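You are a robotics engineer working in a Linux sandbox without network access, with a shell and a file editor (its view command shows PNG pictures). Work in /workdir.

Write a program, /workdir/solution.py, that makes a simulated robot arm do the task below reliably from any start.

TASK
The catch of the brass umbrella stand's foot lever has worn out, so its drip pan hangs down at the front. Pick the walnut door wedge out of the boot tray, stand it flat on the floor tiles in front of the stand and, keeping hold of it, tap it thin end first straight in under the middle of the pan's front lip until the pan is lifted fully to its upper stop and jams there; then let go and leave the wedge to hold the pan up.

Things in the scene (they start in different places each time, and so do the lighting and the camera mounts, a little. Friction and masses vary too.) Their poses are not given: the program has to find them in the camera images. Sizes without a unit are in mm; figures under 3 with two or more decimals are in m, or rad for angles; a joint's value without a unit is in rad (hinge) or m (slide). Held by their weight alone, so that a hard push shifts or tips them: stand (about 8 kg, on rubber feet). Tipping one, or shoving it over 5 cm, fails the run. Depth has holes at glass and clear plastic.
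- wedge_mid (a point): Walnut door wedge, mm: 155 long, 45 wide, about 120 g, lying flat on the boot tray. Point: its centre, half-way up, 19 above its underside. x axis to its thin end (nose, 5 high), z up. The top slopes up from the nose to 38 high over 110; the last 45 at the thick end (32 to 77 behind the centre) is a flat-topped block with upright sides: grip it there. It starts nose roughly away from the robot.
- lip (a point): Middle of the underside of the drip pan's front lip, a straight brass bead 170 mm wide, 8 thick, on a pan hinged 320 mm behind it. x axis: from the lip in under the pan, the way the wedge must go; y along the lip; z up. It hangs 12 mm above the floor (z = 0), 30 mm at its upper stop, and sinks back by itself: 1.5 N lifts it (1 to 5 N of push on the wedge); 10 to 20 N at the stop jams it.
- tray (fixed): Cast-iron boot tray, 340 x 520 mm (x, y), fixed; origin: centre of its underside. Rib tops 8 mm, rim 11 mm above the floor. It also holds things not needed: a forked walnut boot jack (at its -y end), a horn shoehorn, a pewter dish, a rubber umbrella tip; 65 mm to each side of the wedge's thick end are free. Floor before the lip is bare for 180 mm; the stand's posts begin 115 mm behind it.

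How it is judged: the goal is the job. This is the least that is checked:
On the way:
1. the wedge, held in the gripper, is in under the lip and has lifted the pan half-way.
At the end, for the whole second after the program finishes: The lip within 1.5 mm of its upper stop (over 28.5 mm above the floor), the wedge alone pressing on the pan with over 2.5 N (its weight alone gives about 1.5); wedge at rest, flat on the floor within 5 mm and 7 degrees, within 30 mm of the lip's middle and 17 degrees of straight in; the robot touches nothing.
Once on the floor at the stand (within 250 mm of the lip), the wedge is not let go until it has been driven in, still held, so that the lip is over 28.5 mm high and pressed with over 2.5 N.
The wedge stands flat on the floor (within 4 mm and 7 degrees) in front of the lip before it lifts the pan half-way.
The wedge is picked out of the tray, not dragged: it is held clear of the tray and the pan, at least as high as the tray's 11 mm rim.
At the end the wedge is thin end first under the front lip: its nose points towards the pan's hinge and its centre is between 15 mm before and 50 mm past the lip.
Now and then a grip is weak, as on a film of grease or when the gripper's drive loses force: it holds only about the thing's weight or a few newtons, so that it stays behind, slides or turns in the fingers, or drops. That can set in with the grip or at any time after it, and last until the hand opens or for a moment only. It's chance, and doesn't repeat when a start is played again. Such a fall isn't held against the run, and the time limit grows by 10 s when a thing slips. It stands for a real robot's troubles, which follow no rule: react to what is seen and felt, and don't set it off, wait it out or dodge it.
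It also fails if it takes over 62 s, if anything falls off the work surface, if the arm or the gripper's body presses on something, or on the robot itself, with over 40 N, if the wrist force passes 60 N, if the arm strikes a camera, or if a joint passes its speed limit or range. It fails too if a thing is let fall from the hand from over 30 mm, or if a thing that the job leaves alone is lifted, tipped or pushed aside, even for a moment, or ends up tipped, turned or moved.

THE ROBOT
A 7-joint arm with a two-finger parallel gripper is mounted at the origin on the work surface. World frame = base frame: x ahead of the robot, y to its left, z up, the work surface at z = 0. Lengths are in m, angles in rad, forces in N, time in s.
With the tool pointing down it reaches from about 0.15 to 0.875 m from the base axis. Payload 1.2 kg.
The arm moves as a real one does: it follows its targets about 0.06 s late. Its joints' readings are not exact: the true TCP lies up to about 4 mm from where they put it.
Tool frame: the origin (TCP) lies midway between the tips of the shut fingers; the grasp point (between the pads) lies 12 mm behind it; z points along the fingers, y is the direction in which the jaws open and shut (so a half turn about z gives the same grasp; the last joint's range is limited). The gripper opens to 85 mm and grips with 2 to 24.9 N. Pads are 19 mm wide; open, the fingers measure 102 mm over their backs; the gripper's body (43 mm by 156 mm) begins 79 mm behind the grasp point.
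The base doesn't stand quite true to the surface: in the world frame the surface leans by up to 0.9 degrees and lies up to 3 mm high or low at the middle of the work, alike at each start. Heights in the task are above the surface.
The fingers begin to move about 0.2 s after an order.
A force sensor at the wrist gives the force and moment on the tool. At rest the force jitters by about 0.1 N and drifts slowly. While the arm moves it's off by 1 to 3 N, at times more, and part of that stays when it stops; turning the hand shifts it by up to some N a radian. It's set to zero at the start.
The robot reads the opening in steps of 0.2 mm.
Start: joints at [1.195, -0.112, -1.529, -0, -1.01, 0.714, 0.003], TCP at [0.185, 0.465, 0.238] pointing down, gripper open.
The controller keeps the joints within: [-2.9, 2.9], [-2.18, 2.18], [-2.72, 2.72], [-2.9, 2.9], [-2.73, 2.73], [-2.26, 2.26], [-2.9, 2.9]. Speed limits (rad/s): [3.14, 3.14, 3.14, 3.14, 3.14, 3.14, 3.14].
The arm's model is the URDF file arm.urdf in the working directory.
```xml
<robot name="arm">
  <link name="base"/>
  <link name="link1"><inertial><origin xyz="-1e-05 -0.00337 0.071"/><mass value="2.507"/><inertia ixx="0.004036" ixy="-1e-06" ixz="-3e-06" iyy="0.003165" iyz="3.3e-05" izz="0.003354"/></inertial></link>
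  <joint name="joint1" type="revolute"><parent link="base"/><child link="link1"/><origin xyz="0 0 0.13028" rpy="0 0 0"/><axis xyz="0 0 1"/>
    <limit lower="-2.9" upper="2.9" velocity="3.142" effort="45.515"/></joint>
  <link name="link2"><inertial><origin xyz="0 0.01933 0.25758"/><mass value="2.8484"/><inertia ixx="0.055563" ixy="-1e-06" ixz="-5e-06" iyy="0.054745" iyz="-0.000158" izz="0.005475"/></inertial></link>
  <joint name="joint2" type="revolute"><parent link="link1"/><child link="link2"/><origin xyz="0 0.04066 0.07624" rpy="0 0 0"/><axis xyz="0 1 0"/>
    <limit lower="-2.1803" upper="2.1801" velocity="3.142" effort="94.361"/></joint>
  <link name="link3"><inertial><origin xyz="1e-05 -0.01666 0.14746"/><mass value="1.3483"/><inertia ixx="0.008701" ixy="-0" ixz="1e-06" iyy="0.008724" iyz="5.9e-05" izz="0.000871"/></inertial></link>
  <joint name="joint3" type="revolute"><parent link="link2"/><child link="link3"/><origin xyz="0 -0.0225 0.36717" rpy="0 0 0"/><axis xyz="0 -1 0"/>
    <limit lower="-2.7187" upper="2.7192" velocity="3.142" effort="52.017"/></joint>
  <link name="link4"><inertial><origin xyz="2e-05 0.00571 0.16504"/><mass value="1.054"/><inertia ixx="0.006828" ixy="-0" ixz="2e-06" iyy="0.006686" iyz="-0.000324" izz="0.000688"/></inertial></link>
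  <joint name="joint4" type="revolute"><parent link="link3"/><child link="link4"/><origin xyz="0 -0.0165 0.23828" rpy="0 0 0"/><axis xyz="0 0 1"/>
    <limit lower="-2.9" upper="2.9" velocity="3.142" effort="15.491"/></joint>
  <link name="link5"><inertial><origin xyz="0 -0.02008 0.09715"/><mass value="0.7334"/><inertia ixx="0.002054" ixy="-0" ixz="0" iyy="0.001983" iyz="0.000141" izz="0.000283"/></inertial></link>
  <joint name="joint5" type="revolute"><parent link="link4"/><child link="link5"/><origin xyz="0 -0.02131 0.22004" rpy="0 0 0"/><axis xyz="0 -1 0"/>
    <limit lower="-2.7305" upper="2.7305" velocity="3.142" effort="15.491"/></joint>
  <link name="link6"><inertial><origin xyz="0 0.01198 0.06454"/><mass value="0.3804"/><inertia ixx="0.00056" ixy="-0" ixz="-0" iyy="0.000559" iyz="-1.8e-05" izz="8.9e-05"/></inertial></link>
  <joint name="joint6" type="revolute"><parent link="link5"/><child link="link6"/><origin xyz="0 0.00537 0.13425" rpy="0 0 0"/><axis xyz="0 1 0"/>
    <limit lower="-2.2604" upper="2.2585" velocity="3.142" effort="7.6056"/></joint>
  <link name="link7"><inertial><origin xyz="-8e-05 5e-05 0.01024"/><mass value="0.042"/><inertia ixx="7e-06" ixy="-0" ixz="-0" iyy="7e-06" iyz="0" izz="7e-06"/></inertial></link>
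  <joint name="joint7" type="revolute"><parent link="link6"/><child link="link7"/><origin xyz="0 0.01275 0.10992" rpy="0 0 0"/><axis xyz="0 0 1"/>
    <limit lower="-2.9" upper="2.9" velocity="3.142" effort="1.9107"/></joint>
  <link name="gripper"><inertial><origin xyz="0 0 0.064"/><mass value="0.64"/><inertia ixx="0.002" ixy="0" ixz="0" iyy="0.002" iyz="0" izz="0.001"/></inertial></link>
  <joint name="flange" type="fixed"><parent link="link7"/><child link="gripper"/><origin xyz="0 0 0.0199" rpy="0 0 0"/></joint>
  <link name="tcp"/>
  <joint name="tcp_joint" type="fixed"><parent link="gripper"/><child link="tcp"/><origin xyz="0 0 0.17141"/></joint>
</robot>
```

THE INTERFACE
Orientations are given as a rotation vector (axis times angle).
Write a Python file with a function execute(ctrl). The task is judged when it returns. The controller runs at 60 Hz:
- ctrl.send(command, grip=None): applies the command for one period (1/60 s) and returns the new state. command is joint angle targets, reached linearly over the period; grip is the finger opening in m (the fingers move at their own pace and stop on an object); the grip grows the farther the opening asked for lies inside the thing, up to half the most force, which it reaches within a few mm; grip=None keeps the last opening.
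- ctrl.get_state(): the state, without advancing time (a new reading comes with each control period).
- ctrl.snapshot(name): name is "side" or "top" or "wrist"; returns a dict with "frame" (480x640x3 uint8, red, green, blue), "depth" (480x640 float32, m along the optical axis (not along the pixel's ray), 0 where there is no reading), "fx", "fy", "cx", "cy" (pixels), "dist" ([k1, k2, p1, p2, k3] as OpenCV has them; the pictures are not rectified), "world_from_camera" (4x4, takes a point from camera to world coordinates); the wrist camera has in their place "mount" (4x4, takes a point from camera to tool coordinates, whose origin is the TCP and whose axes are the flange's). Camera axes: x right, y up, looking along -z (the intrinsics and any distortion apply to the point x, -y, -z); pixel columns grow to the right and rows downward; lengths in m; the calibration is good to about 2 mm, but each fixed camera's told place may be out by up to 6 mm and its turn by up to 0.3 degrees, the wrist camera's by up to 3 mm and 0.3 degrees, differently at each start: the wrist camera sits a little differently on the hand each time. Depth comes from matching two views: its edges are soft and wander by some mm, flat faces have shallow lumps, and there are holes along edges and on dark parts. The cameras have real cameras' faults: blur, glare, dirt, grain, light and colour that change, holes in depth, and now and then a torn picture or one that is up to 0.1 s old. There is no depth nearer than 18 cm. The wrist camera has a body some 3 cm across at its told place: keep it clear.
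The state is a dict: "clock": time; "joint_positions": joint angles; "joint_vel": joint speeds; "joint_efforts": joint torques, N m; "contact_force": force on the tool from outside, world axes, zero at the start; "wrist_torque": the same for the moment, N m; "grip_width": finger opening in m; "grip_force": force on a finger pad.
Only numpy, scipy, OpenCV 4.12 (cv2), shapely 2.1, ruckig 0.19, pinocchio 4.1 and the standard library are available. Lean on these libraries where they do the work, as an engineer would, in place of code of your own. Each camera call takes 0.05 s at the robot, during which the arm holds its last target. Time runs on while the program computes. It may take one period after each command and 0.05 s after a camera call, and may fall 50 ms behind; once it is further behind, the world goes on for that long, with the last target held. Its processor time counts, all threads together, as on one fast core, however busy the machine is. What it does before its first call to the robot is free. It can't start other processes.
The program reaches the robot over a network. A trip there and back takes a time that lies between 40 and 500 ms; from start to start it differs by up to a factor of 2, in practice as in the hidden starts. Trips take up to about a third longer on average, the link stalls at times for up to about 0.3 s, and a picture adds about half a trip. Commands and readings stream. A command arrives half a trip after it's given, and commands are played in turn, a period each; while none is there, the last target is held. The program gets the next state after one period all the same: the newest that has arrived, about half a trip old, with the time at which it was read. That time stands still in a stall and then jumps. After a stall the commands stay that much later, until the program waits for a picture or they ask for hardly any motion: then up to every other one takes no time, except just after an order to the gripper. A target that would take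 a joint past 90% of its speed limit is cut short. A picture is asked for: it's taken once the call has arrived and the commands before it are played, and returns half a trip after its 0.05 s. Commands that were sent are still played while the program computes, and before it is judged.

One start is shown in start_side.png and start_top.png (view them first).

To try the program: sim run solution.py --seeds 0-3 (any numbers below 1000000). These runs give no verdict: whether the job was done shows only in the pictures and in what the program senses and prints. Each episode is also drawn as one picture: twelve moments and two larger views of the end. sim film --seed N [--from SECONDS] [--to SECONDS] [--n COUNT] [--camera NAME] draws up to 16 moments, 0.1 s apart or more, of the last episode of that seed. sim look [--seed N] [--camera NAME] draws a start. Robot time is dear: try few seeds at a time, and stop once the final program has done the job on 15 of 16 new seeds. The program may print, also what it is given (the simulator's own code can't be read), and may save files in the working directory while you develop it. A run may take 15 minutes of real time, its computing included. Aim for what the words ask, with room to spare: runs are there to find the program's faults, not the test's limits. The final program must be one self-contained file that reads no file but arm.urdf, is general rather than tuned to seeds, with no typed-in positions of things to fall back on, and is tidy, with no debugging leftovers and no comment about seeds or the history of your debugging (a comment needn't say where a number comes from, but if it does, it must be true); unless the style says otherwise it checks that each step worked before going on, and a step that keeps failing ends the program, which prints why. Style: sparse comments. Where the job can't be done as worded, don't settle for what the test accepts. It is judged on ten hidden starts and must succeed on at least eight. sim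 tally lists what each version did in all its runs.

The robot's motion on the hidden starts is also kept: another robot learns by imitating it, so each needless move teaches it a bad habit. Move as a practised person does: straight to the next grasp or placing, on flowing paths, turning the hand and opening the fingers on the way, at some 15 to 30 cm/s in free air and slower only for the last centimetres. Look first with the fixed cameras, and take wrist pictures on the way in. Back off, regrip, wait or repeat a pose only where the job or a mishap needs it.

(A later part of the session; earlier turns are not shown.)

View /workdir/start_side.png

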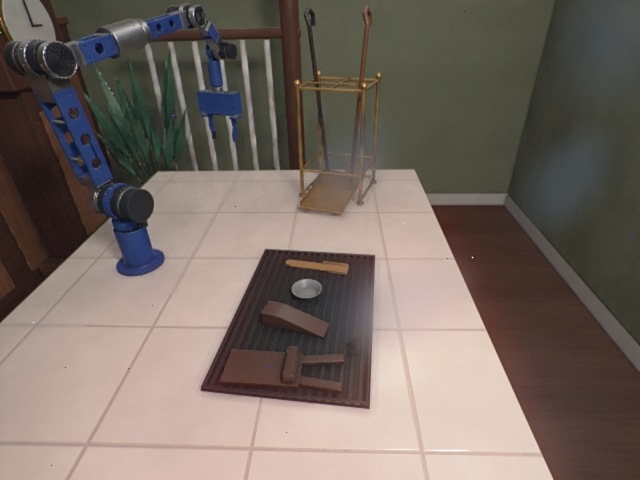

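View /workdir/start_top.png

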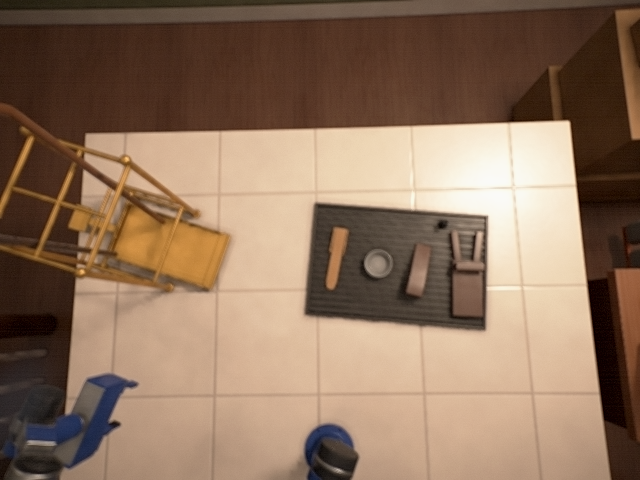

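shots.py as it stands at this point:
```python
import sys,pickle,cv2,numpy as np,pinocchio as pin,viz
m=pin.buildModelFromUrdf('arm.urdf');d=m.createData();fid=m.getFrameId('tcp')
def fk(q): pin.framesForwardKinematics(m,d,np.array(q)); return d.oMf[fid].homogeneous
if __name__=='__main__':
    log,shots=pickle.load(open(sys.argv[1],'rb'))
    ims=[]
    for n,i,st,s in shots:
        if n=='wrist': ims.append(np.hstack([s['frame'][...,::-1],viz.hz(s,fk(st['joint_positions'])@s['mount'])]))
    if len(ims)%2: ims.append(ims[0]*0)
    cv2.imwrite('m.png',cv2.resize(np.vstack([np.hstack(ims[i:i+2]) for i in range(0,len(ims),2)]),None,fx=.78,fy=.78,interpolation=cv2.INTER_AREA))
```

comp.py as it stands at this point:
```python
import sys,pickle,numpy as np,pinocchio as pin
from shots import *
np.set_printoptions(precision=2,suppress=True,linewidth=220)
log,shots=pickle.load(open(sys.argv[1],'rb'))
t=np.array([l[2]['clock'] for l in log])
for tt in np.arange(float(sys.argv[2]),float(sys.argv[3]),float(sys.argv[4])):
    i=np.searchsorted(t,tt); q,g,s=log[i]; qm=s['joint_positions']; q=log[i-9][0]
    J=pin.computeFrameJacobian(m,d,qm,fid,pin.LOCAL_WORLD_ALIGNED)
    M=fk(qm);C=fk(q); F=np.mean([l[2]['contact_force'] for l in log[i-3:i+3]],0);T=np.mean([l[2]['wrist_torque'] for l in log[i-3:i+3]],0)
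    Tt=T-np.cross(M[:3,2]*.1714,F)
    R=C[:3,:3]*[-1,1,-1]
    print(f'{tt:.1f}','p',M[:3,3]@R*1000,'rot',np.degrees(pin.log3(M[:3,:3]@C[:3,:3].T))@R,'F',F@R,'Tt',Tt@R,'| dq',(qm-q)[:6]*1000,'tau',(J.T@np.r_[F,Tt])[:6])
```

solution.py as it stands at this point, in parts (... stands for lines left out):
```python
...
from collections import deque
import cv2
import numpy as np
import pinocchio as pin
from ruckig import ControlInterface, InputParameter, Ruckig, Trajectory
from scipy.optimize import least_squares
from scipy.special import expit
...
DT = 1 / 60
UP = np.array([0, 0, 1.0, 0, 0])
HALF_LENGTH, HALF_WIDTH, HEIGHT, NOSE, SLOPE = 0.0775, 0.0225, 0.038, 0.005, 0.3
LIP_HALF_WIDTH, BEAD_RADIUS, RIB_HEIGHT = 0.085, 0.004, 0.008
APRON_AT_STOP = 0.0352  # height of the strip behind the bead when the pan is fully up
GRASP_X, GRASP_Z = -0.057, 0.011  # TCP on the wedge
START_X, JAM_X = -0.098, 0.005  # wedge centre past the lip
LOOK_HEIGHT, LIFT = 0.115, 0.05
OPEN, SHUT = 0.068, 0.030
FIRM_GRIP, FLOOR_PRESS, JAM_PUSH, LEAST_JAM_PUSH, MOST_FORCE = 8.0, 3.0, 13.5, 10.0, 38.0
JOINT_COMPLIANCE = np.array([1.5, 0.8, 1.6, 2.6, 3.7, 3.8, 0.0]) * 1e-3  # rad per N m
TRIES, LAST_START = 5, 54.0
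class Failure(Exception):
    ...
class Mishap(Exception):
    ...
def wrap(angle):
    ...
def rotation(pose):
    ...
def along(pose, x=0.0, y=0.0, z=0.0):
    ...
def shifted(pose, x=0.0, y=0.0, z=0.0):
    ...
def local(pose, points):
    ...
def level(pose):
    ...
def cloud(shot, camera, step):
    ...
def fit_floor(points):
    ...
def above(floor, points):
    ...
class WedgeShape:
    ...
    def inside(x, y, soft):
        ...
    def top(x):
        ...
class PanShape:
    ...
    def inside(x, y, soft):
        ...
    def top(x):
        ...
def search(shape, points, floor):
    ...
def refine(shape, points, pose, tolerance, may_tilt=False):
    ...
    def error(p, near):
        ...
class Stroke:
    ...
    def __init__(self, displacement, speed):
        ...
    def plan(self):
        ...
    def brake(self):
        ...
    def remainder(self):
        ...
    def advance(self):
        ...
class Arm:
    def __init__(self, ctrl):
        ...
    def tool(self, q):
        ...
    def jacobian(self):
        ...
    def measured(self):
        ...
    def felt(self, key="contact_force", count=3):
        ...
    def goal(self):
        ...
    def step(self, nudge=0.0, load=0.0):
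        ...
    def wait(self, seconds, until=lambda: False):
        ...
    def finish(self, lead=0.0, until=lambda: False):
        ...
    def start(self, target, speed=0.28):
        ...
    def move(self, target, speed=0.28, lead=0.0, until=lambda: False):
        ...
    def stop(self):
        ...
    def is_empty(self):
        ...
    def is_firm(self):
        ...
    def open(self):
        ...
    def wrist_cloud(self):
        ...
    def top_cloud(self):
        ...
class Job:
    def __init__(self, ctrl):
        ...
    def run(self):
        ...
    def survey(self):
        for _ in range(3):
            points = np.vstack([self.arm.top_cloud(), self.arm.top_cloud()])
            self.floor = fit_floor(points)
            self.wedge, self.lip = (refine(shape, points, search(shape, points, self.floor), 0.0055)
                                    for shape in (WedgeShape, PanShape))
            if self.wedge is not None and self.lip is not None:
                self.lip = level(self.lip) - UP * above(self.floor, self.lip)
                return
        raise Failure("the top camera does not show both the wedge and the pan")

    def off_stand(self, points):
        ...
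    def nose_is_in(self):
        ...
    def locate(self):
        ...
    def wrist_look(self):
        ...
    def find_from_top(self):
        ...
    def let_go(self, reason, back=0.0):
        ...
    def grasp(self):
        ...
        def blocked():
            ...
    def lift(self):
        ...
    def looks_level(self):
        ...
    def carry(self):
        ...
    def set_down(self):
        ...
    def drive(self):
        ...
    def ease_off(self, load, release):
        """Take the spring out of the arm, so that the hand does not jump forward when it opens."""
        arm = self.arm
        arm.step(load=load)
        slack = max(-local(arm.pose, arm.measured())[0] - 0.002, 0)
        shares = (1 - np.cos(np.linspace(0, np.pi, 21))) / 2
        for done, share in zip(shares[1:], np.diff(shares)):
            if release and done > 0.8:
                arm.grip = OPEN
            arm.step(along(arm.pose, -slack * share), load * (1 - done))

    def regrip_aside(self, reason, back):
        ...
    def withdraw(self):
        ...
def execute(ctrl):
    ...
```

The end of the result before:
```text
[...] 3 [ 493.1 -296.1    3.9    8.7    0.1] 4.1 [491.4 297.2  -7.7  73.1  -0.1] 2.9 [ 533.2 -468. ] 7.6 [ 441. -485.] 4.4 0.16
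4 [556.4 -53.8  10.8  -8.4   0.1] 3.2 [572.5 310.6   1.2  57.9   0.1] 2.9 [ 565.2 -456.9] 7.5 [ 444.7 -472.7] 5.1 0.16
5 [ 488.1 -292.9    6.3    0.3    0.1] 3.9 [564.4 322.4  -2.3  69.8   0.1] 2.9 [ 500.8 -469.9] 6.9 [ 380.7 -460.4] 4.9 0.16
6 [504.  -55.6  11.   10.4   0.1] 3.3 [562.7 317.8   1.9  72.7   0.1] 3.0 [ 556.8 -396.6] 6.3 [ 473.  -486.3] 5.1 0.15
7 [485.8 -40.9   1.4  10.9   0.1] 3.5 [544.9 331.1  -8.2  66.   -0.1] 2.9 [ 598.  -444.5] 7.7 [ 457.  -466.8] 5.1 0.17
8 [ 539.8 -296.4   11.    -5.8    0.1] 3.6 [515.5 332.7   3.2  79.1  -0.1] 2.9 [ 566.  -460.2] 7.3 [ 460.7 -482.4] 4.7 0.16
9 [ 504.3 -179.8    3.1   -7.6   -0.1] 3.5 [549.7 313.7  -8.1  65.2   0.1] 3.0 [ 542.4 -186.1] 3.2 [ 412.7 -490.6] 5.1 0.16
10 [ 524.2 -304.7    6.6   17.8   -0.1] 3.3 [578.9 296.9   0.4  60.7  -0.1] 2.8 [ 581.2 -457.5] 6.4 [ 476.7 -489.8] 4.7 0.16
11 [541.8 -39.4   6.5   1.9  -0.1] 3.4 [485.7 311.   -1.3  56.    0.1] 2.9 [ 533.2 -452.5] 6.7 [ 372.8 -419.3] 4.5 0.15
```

```bash
cd /workdir; python3 - <<'E'
s=open('solution.py').read()
s=s.replace("""self.floor), 0.0055)
                                    for shape in (WedgeShape, PanShape))""","""self.floor), tolerance)
                                    for shape, tolerance in ((WedgeShape, 0.0055), (PanShape, 0.004)))""")
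open('solution.py','w').write(s)
E
cat solution.py rec.py > dev.py; sim run dev.py --seeds 2-4; f=$(ls -t data/r_*|head -1); echo $f; python3 plot.py $f; python3 shots.py $f
```

View /workdir/p.png

```text
seed 2: ran (14.31 s, 0.23 s of it while the program computed)
  peaks (forces smoothed over 0.04 s; joint_speed as a share of its limit): {'wrist_N': 14.63, 'joint_speed': 0.21}
  printed:
    11.3 s: jammed with 14 N
    12.7 s: done, the lip stays 30.1 mm above the floor
    log /workdir/data/r_88470631.pkl end 12.9833
seed 3: ran (15.38 s, 0.23 s of it while the program computed)
  peaks (forces smoothed over 0.04 s; joint_speed as a share of its limit): {'wrist_N': 14.84, 'joint_speed': 0.27}
  printed:
    12.5 s: jammed with 14 N
    13.8 s: done, the lip stays 29.6 mm above the floor
    log /workdir/data/r_88471443.pkl end 14.0583
seed 4: ran (14.9 s, 0.17 s of it while the program computed)
  peaks (forces smoothed over 0.04 s; joint_speed as a share of its limit): {'wrist_N': 13.99, 'joint_speed': 0.22}
  printed:
    12.1 s: jammed with 14 N
    13.4 s: done, the lip stays 30.0 mm above the floor
    log /workdir/data/r_88470048.pkl end 13.5583
seed 2 drawn, picture: /workdir/pics/film_17_2.png
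seed 3 drawn, picture: /workdir/pics/film_17_3.png
seed 4 drawn, picture: /workdir/pics/film_17_4.png
3 run
data/r_88471443.pkl
```

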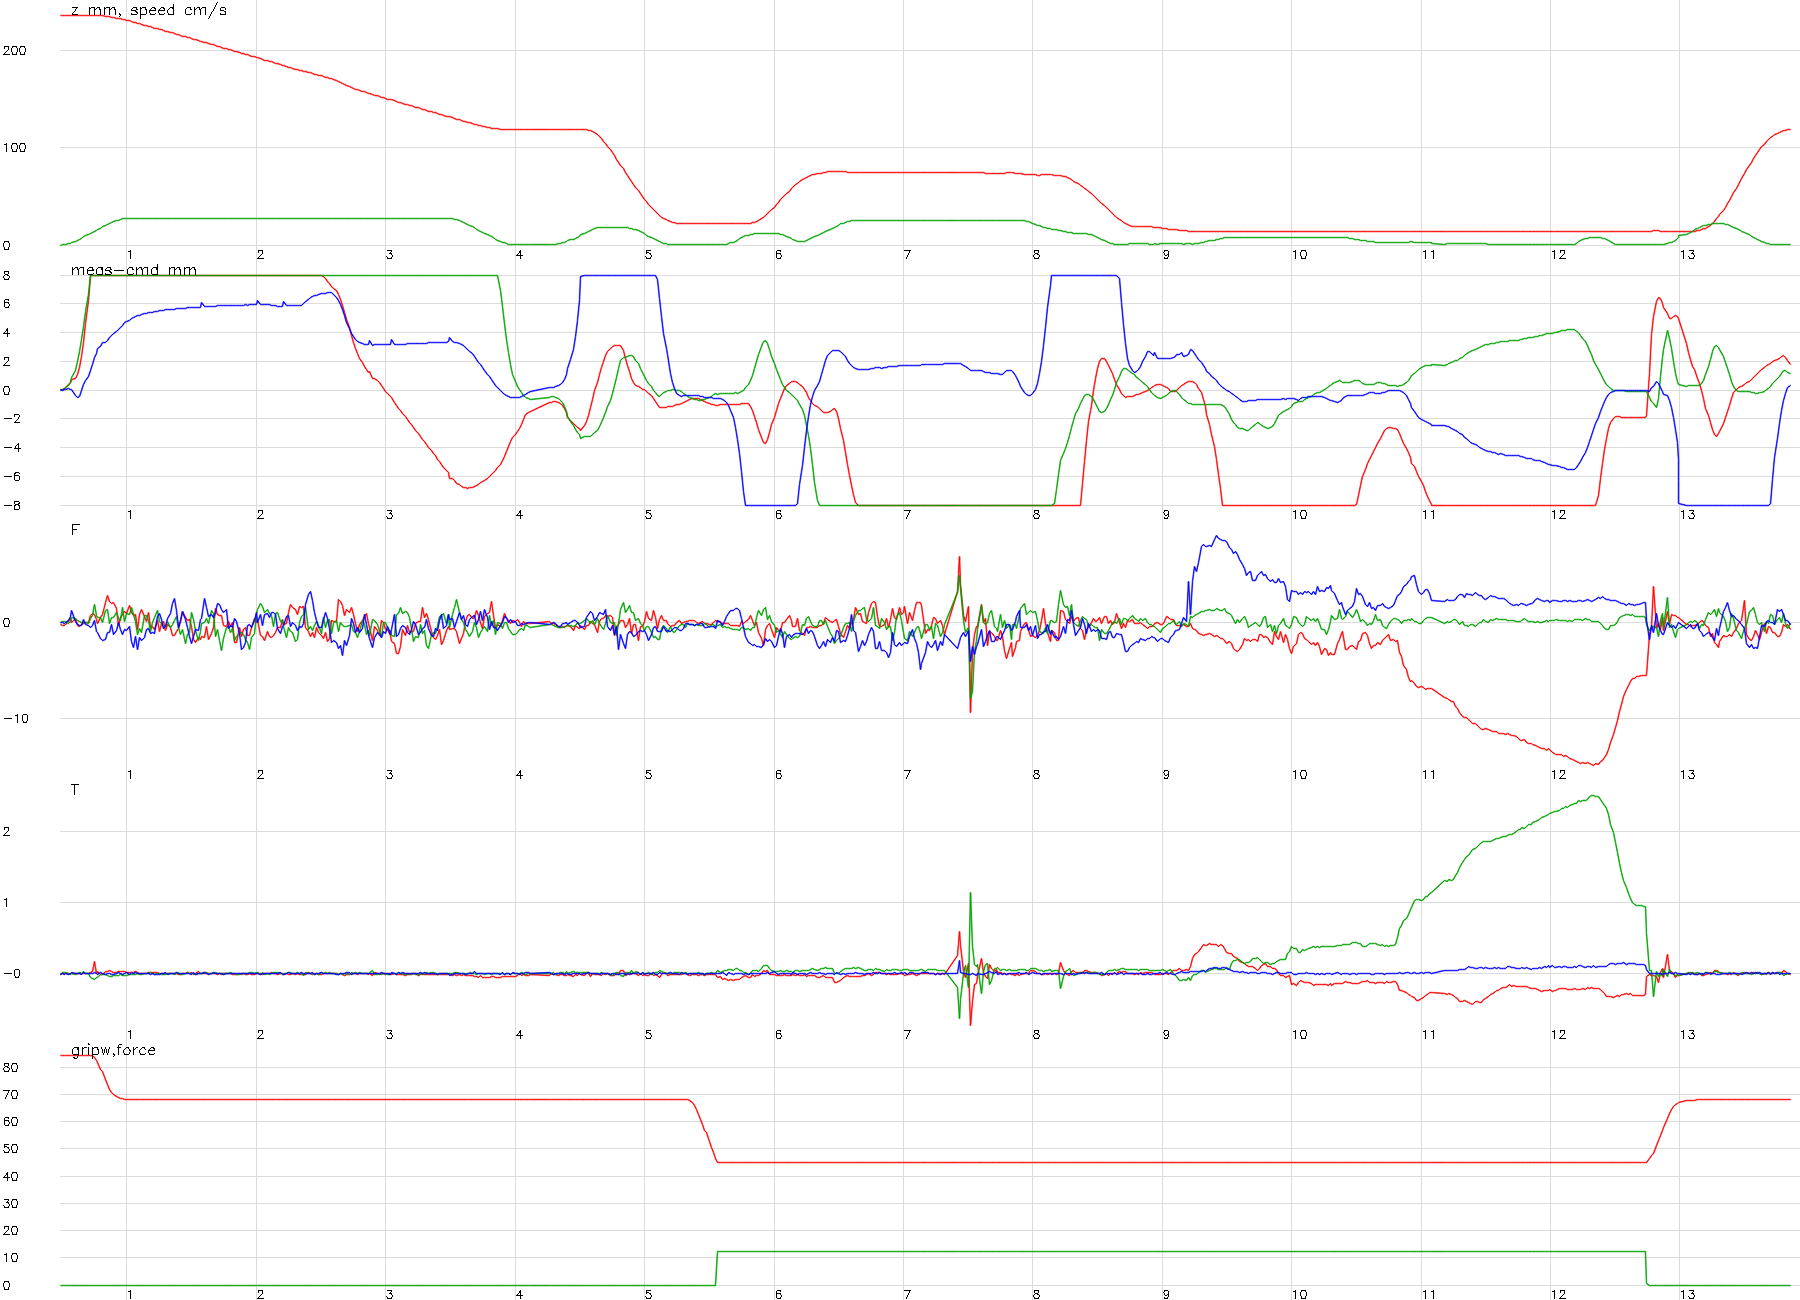

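```bash
cd /workdir; grep -n "slack = " solution.py; sed -i 's/slack = max(-local(arm.pose, arm.measured())\[0\] - 0.002, 0)/slack = max(0.003 - local(arm.pose, arm.measured())[0], 0)/' solution.py
cat > pull.py <<'E'

def execute(ctrl):
    j=Job(ctrl); j.run(); a=j.arm
    j.locate(); print('rel',np.round(local(j.lip,j.wedge)*1000,1),np.degrees(j.wedge[3:]-j.lip[3:]),j.nose_is_in()); j.grasp()
    out=[]
    for i in range(200):
        f=a.felt()-j.idle_force; h=a.measured()
        a.step(along(a.pose,-.008*DT,0,(h[2]+.00025*np.clip(f[2]-1,-6,6)-a.pose[2])*DT/.25))
        if i%12==0: out.append((round(float(local(j.lip,h)[0]-GRASP_X)*1000,1),round(float(f[0]),1)))
    print(out)
E
cat solution.py pull.py rec.py > dev.py; sim run dev.py --seeds 5-7
```

```text
520:        slack = max(-local(arm.pose, arm.measured())[0] - 0.002, 0)
seed 5: ran (25.36 s, 0.24 s of it while the program computed)
  peaks (forces smoothed over 0.04 s; joint_speed as a share of its limit): {'wrist_N': 14.84, 'joint_speed': 0.3}
  printed:
    7.4 s: the wedge slipped as it was lifted
    16.9 s: jammed with 14 N
    18.4 s: done, the lip stays 30.3 mm above the floor
    rel [11.7 -1.9  0.1] [-0.58864333 -1.89402397] True
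    [(10.9, 0.8), (10.7, -0.2), (10.7, 1.0), (8.9, 2.3), (5.6, 1.3), (4.5, 1.1), (3.1, 1.6), (1.5, 1.0), (-0.1, 1.5), (-1.8, 1.4), (-3.6, 1.2), (-5.2, 1.4), (-6.8, 1.5), (-8.4, 1.3), (-10.1, 1.2), (-11.6, 0.9), (-13.2, 1.1)]
    log /workdir/data/r_15661089.pkl end 23.9667
seed 6: ran (20.05 s, 0.28 s of it while the program computed)
  peaks (forces smoothed over 0.04 s; joint_speed as a share of its limit): {'wrist_N': 13.58, 'joint_speed': 0.23}
  printed:
    11.6 s: jammed with 14 N
    12.9 s: done, the lip stays 29.8 mm above the floor
    rel [ 3.9 -0.6  2.8] [ 0.50770027 -3.11668345] True
    [(4.4, 0.4), (4.3, 0.9), (4.3, 3.5), (-0.3, 0.7), (-2.3, 1.5), (-3.9, 1.0), (-5.4, 1.0), (-6.8, 1.4), (-8.2, 1.1), (-9.9, 1.0), (-10.4, 0.6), (-12.0, 1.8), (-13.5, 1.5), (-15.1, 1.6), (-16.8, 1.4), (-18.4, 1.0), (-20.1, 1.3)]
    log /workdir/data/r_15628195.pkl end 18.525
seed 7: ran (19.51 s, 0.28 s of it while the program computed)
  peaks (forces smoothed over 0.04 s; joint_speed as a share of its limit): {'wrist_N': 14.63, 'joint_speed': 0.24}
  printed:
    11.1 s: jammed with 14 N
    12.4 s: done, the lip stays 29.7 mm above the floor
    rel [-0.4  0.2  0.9] [-0.12119432 -2.74333456] True
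    [(-0.2, -0.2), (-0.3, -0.3), (-0.2, 0.4), (-2.8, 0.2), (-5.0, 0.8), (-7.4, 0.9), (-9.2, 1.0), (-10.9, 1.1), (-12.5, 0.8), (-14.1, 1.2), (-15.7, 1.1), (-17.3, 1.0), (-18.9, 0.8), (-20.5, 0.9), (-22.0, 1.0), (-23.6, 1.1), (-25.1, 1.4)]
    log /workdir/data/r_15628280.pkl end 18.0833
seed 5 drawn, picture: /workdir/pics/film_20_5.png
seed 6 drawn, picture: /workdir/pics/film_20_6.png
seed 7 drawn, picture: /workdir/pics/film_20_7.png
3 run
```

```bash
cd /workdir; cat > pk.py <<'E'
import sys,pickle,numpy as np
from shots import fk
np.set_printoptions(precision=1,suppress=True,linewidth=220)
for f in sys.argv[1:]:
    log,shots=pickle.load(open(f,'rb')); L=log[-200:]
    R=fk(L[0][0])[:3,:3]*[-1,1,-1]
    T0=np.mean([l[2]['wrist_torque'] for l in log[-270:-235]],0)
    T=(np.array([l[2]['wrist_torque'] for l in L])-T0)@R; F=np.array([l[2]['contact_force'] for l in L])@R
    x=np.array([fk(l[2]['joint_positions'])[:3,3] for l in L])@R*1000
    print(f);print(' x',(x[:,0]-x[0,0])[:66:2]);print(' F',F[:66:2,0],F[100:,0].mean().round(2));print(' Fz',F[:66:2,2]);print(' T',-T[:66:2,1]/.165,(-T[100:,1].mean()/.165).round(2))
E
python3 pk.py data/r_15661089.pkl data/r_15628195.pkl data/r_15628280.pkl; python3 plot.py data/r_15661089.pkl 4 12.5; python3 shots.py data/r_15661089.pkl; python3 comp.py data/r_15628280.pkl 9 11.8 .15 | cut -d'|' -f1
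```

View /workdir/p.png

View /workdir/m.png

```text
data/r_15661089.pkl
 x [ 0.  -0.1 -0.1 -0.2 -0.2 -0.2 -0.2 -0.2 -0.2 -0.2 -0.2 -0.2 -0.2 -0.2 -0.2 -0.2 -0.6 -1.4 -2.5 -3.1 -3.8 -4.2 -4.6 -5.  -5.3 -5.7 -6.2 -6.2 -6.3 -6.3 -6.4 -6.4 -6.5]
 F [-1.7 -0.9 -1.6 -1.1 -1.3 -0.9 -0.9 -0.7 -0.6 -0.3 -0.   0.4  0.8  1.3  1.9  2.2  1.8  1.6  1.1  0.6  1.2  1.4  1.3  0.5  0.5  0.5  0.3  0.5  0.4  0.5  0.3  0.4  0.5] 0.55
 Fz [-1.2  0.8  1.   1.6  2.   2.9  3.7  4.1  4.1  4.2  3.8  3.6  3.   2.5  2.2  2.   2.4  2.3  2.8  2.   1.8  1.4  1.4  1.   0.5  0.9  0.6  0.8  0.6  0.7  0.6  0.9  0.4]
 T [-1.2  0.1 -1.1 -0.7 -1.  -0.5 -0.6 -0.5 -0.2  0.   0.4  0.8  1.3  1.8  2.1  2.6  2.3  1.5  0.5  0.3  0.5  0.6  0.6  0.6  0.6  0.6  0.5  0.5  0.4  0.5  0.2  0.2  0.3] 0.68
data/r_15628195.pkl
 x [ 0.  -0.  -0.  -0.  -0.  -0.  -0.1 -0.1 -0.1 -0.1 -0.1 -0.1 -0.1 -0.1 -0.6 -1.8 -3.1 -4.3 -4.8 -5.1 -5.6 -6.  -6.3 -6.5 -6.7 -6.9 -7.2 -7.5 -7.8 -8.1 -8.4 -8.6 -8.9]
 F [-0.3 -0.3 -0.1 -0.3 -0.3  0.6  1.   1.5  1.7  2.2  2.8  3.4  3.8  4.5  3.6  1.9  1.5  0.2  0.8  0.9  1.   1.2  0.9  1.4  1.   1.1  1.3  1.1  0.9  0.8  0.6  0.7  0.7] 1.04
 Fz [-0.8  0.6  0.2  0.3  0.8  2.   2.9  3.4  3.4  3.1  2.9  2.5  2.1  2.3  2.2  2.4  2.7  1.8  2.2  1.9  1.6  1.6  1.9  1.9  1.9  1.9  1.8  2.   1.6  1.5  1.6  1.6  0.9]
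 T [-0.3 -0.3 -0.1 -0.2 -0.1  0.6  0.9  1.3  1.6  2.1  2.5  3.   3.1  3.5  2.5  1.   0.9  1.   1.2  1.2  1.2  1.1  1.   1.   0.9  0.9  1.   0.9  0.9  0.8  0.9  0.9  0.8] 1.16
data/r_15628280.pkl
 x [ 0.  -0.   0.  -0.  -0.  -0.  -0.  -0.  -0.  -0.  -0.   0.   0.   0.   0.   0.  -1.1 -2.3 -2.6 -2.7 -3.1 -3.6 -4.  -4.4 -4.9 -5.3 -5.8 -6.2 -6.5 -6.9 -7.3 -7.6 -8. ]
 F [-0.3 -0.3 -0.   0.4 -0.4 -0.5 -0.6 -0.4 -0.4  0.4  0.7  0.   1.6  1.8  1.9  1.9  1.1 -0.2  0.6  0.6  1.5  1.2  1.   0.5  0.4  0.5  0.3  0.6  0.8  0.7  0.9  0.9  1.2] 0.8
 Fz [-1.4 -0.8 -1.1 -0.2  1.6  2.4  3.   2.9  3.   2.8  2.8  2.5  1.3  0.9  0.8  0.8  2.2  2.9  2.1  1.8  1.7  1.7  1.9  1.5  2.   1.7  1.9  1.6  1.4  1.3  1.6  1.4  1.7]
 T [-0.2 -0.4 -0.3  0.3 -0.5 -0.4 -0.6 -0.5 -0.5  0.   0.  -0.6  0.5  1.1  1.   1.   0.5  0.3  0.5  0.4  0.8  0.8  0.9  0.9  0.9  0.9  0.9  0.9  1.1  0.9  0.9  1.1  1. ] 1.04
9.0 p [ 447.4  -358.79   12.38] rot [ 0.08  0.17 -0.02] F [-1.41 -0.19  3.31] Tt [-0.06  0.13 -0.03] 
9.2 p [ 460.05 -358.63   13.34] rot [0.03 0.05 0.02] F [-1.5  -1.    2.07] Tt [ 0.09  0.09 -0.03] 
9.3 p [ 468.42 -358.75   13.48] rot [0.01 0.01 0.04] F [-1.94 -0.04  2.26] Tt [-0.06  0.02 -0.03] 
9.5 p [ 471.36 -358.81   13.52] rot [ 0.08  0.19 -0.04] F [-4.46 -0.01  4.01] Tt [-0.2  -0.09 -0.04] 
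9.6 p [ 471.59 -358.87   12.37] rot [ 0.21  0.46 -0.09] F [-6.23  0.28  3.84] Tt [-0.24 -0.08 -0.04] 
9.8 p [ 471.54 -359.45    6.88] rot [ 0.43  0.96 -0.14] F [-7.89  0.34  2.96] Tt [-0.24 -0.11 -0.05] 
9.9 p [ 471.62 -359.66    4.53] rot [ 0.57  1.26 -0.19] F [-9.78  0.21  3.52] Tt [-0.25 -0.1  -0.05] 
10.1 p [ 471.58 -360.06    0.65] rot [ 0.7   1.52 -0.23] F [-10.21   0.53   2.73] Tt [-0.26 -0.04 -0.03] 
10.2 p [ 471.58 -360.22   -0.97] rot [ 0.8   1.75 -0.25] F [-11.66   0.55   3.34] Tt [-0.32 -0.07 -0.04] 
10.4 p [ 471.52 -360.39   -2.99] rot [ 0.87  1.9  -0.27] F [-12.11   0.71   3.06] Tt [-0.29 -0.05 -0.04] 
10.5 p [ 471.54 -360.51   -4.06] rot [ 0.93  2.02 -0.28] F [-12.77   0.65   3.18] Tt [-0.31 -0.07 -0.05] 
10.7 p [ 471.55 -360.63   -5.35] rot [ 0.99  2.16 -0.29] F [-13.39   0.84   3.26] Tt [-0.34 -0.05 -0.04] 
10.8 p [ 471.6  -360.72   -6.57] rot [ 1.05  2.29 -0.3 ] F [-14.11   0.74   3.36] Tt [-0.34 -0.07 -0.04] 
11.0 p [ 471.68 -360.71   -6.  ] rot [ 1.02  2.22 -0.3 ] F [-12.67   0.54   3.82] Tt [-0.32 -0.02 -0.03] 
11.1 p [ 472.51 -359.58    6.44] rot [ 0.47  0.72 -0.15] F [-3.9   1.98  3.52] Tt [-0.24  0.13 -0.04] 
11.3 p [ 472.99 -358.82   13.62] rot [ 0.08 -0.16 -0.07] F [-1.44  0.41  1.84] Tt [-0.04  0.1  -0.07] 
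11.4 p [ 472.31 -357.33   13.65] rot [ 0.01 -0.13  0.28] F [ 0.32  0.01 -0.09] Tt [-0.01  0.05 -0.01] 
11.6 p [ 472.31 -357.33   13.65] rot [ 0.01 -0.13  0.28] F [ 0.32  0.01 -0.09] Tt [-0.01  0.05 -0.01] 
11.7 p [ 471.51 -358.28   13.77] rot [-0.02 -0.12  0.16] F [-0.28  0.02  0.22] Tt [-0.   -0.04 -0.  ]
```

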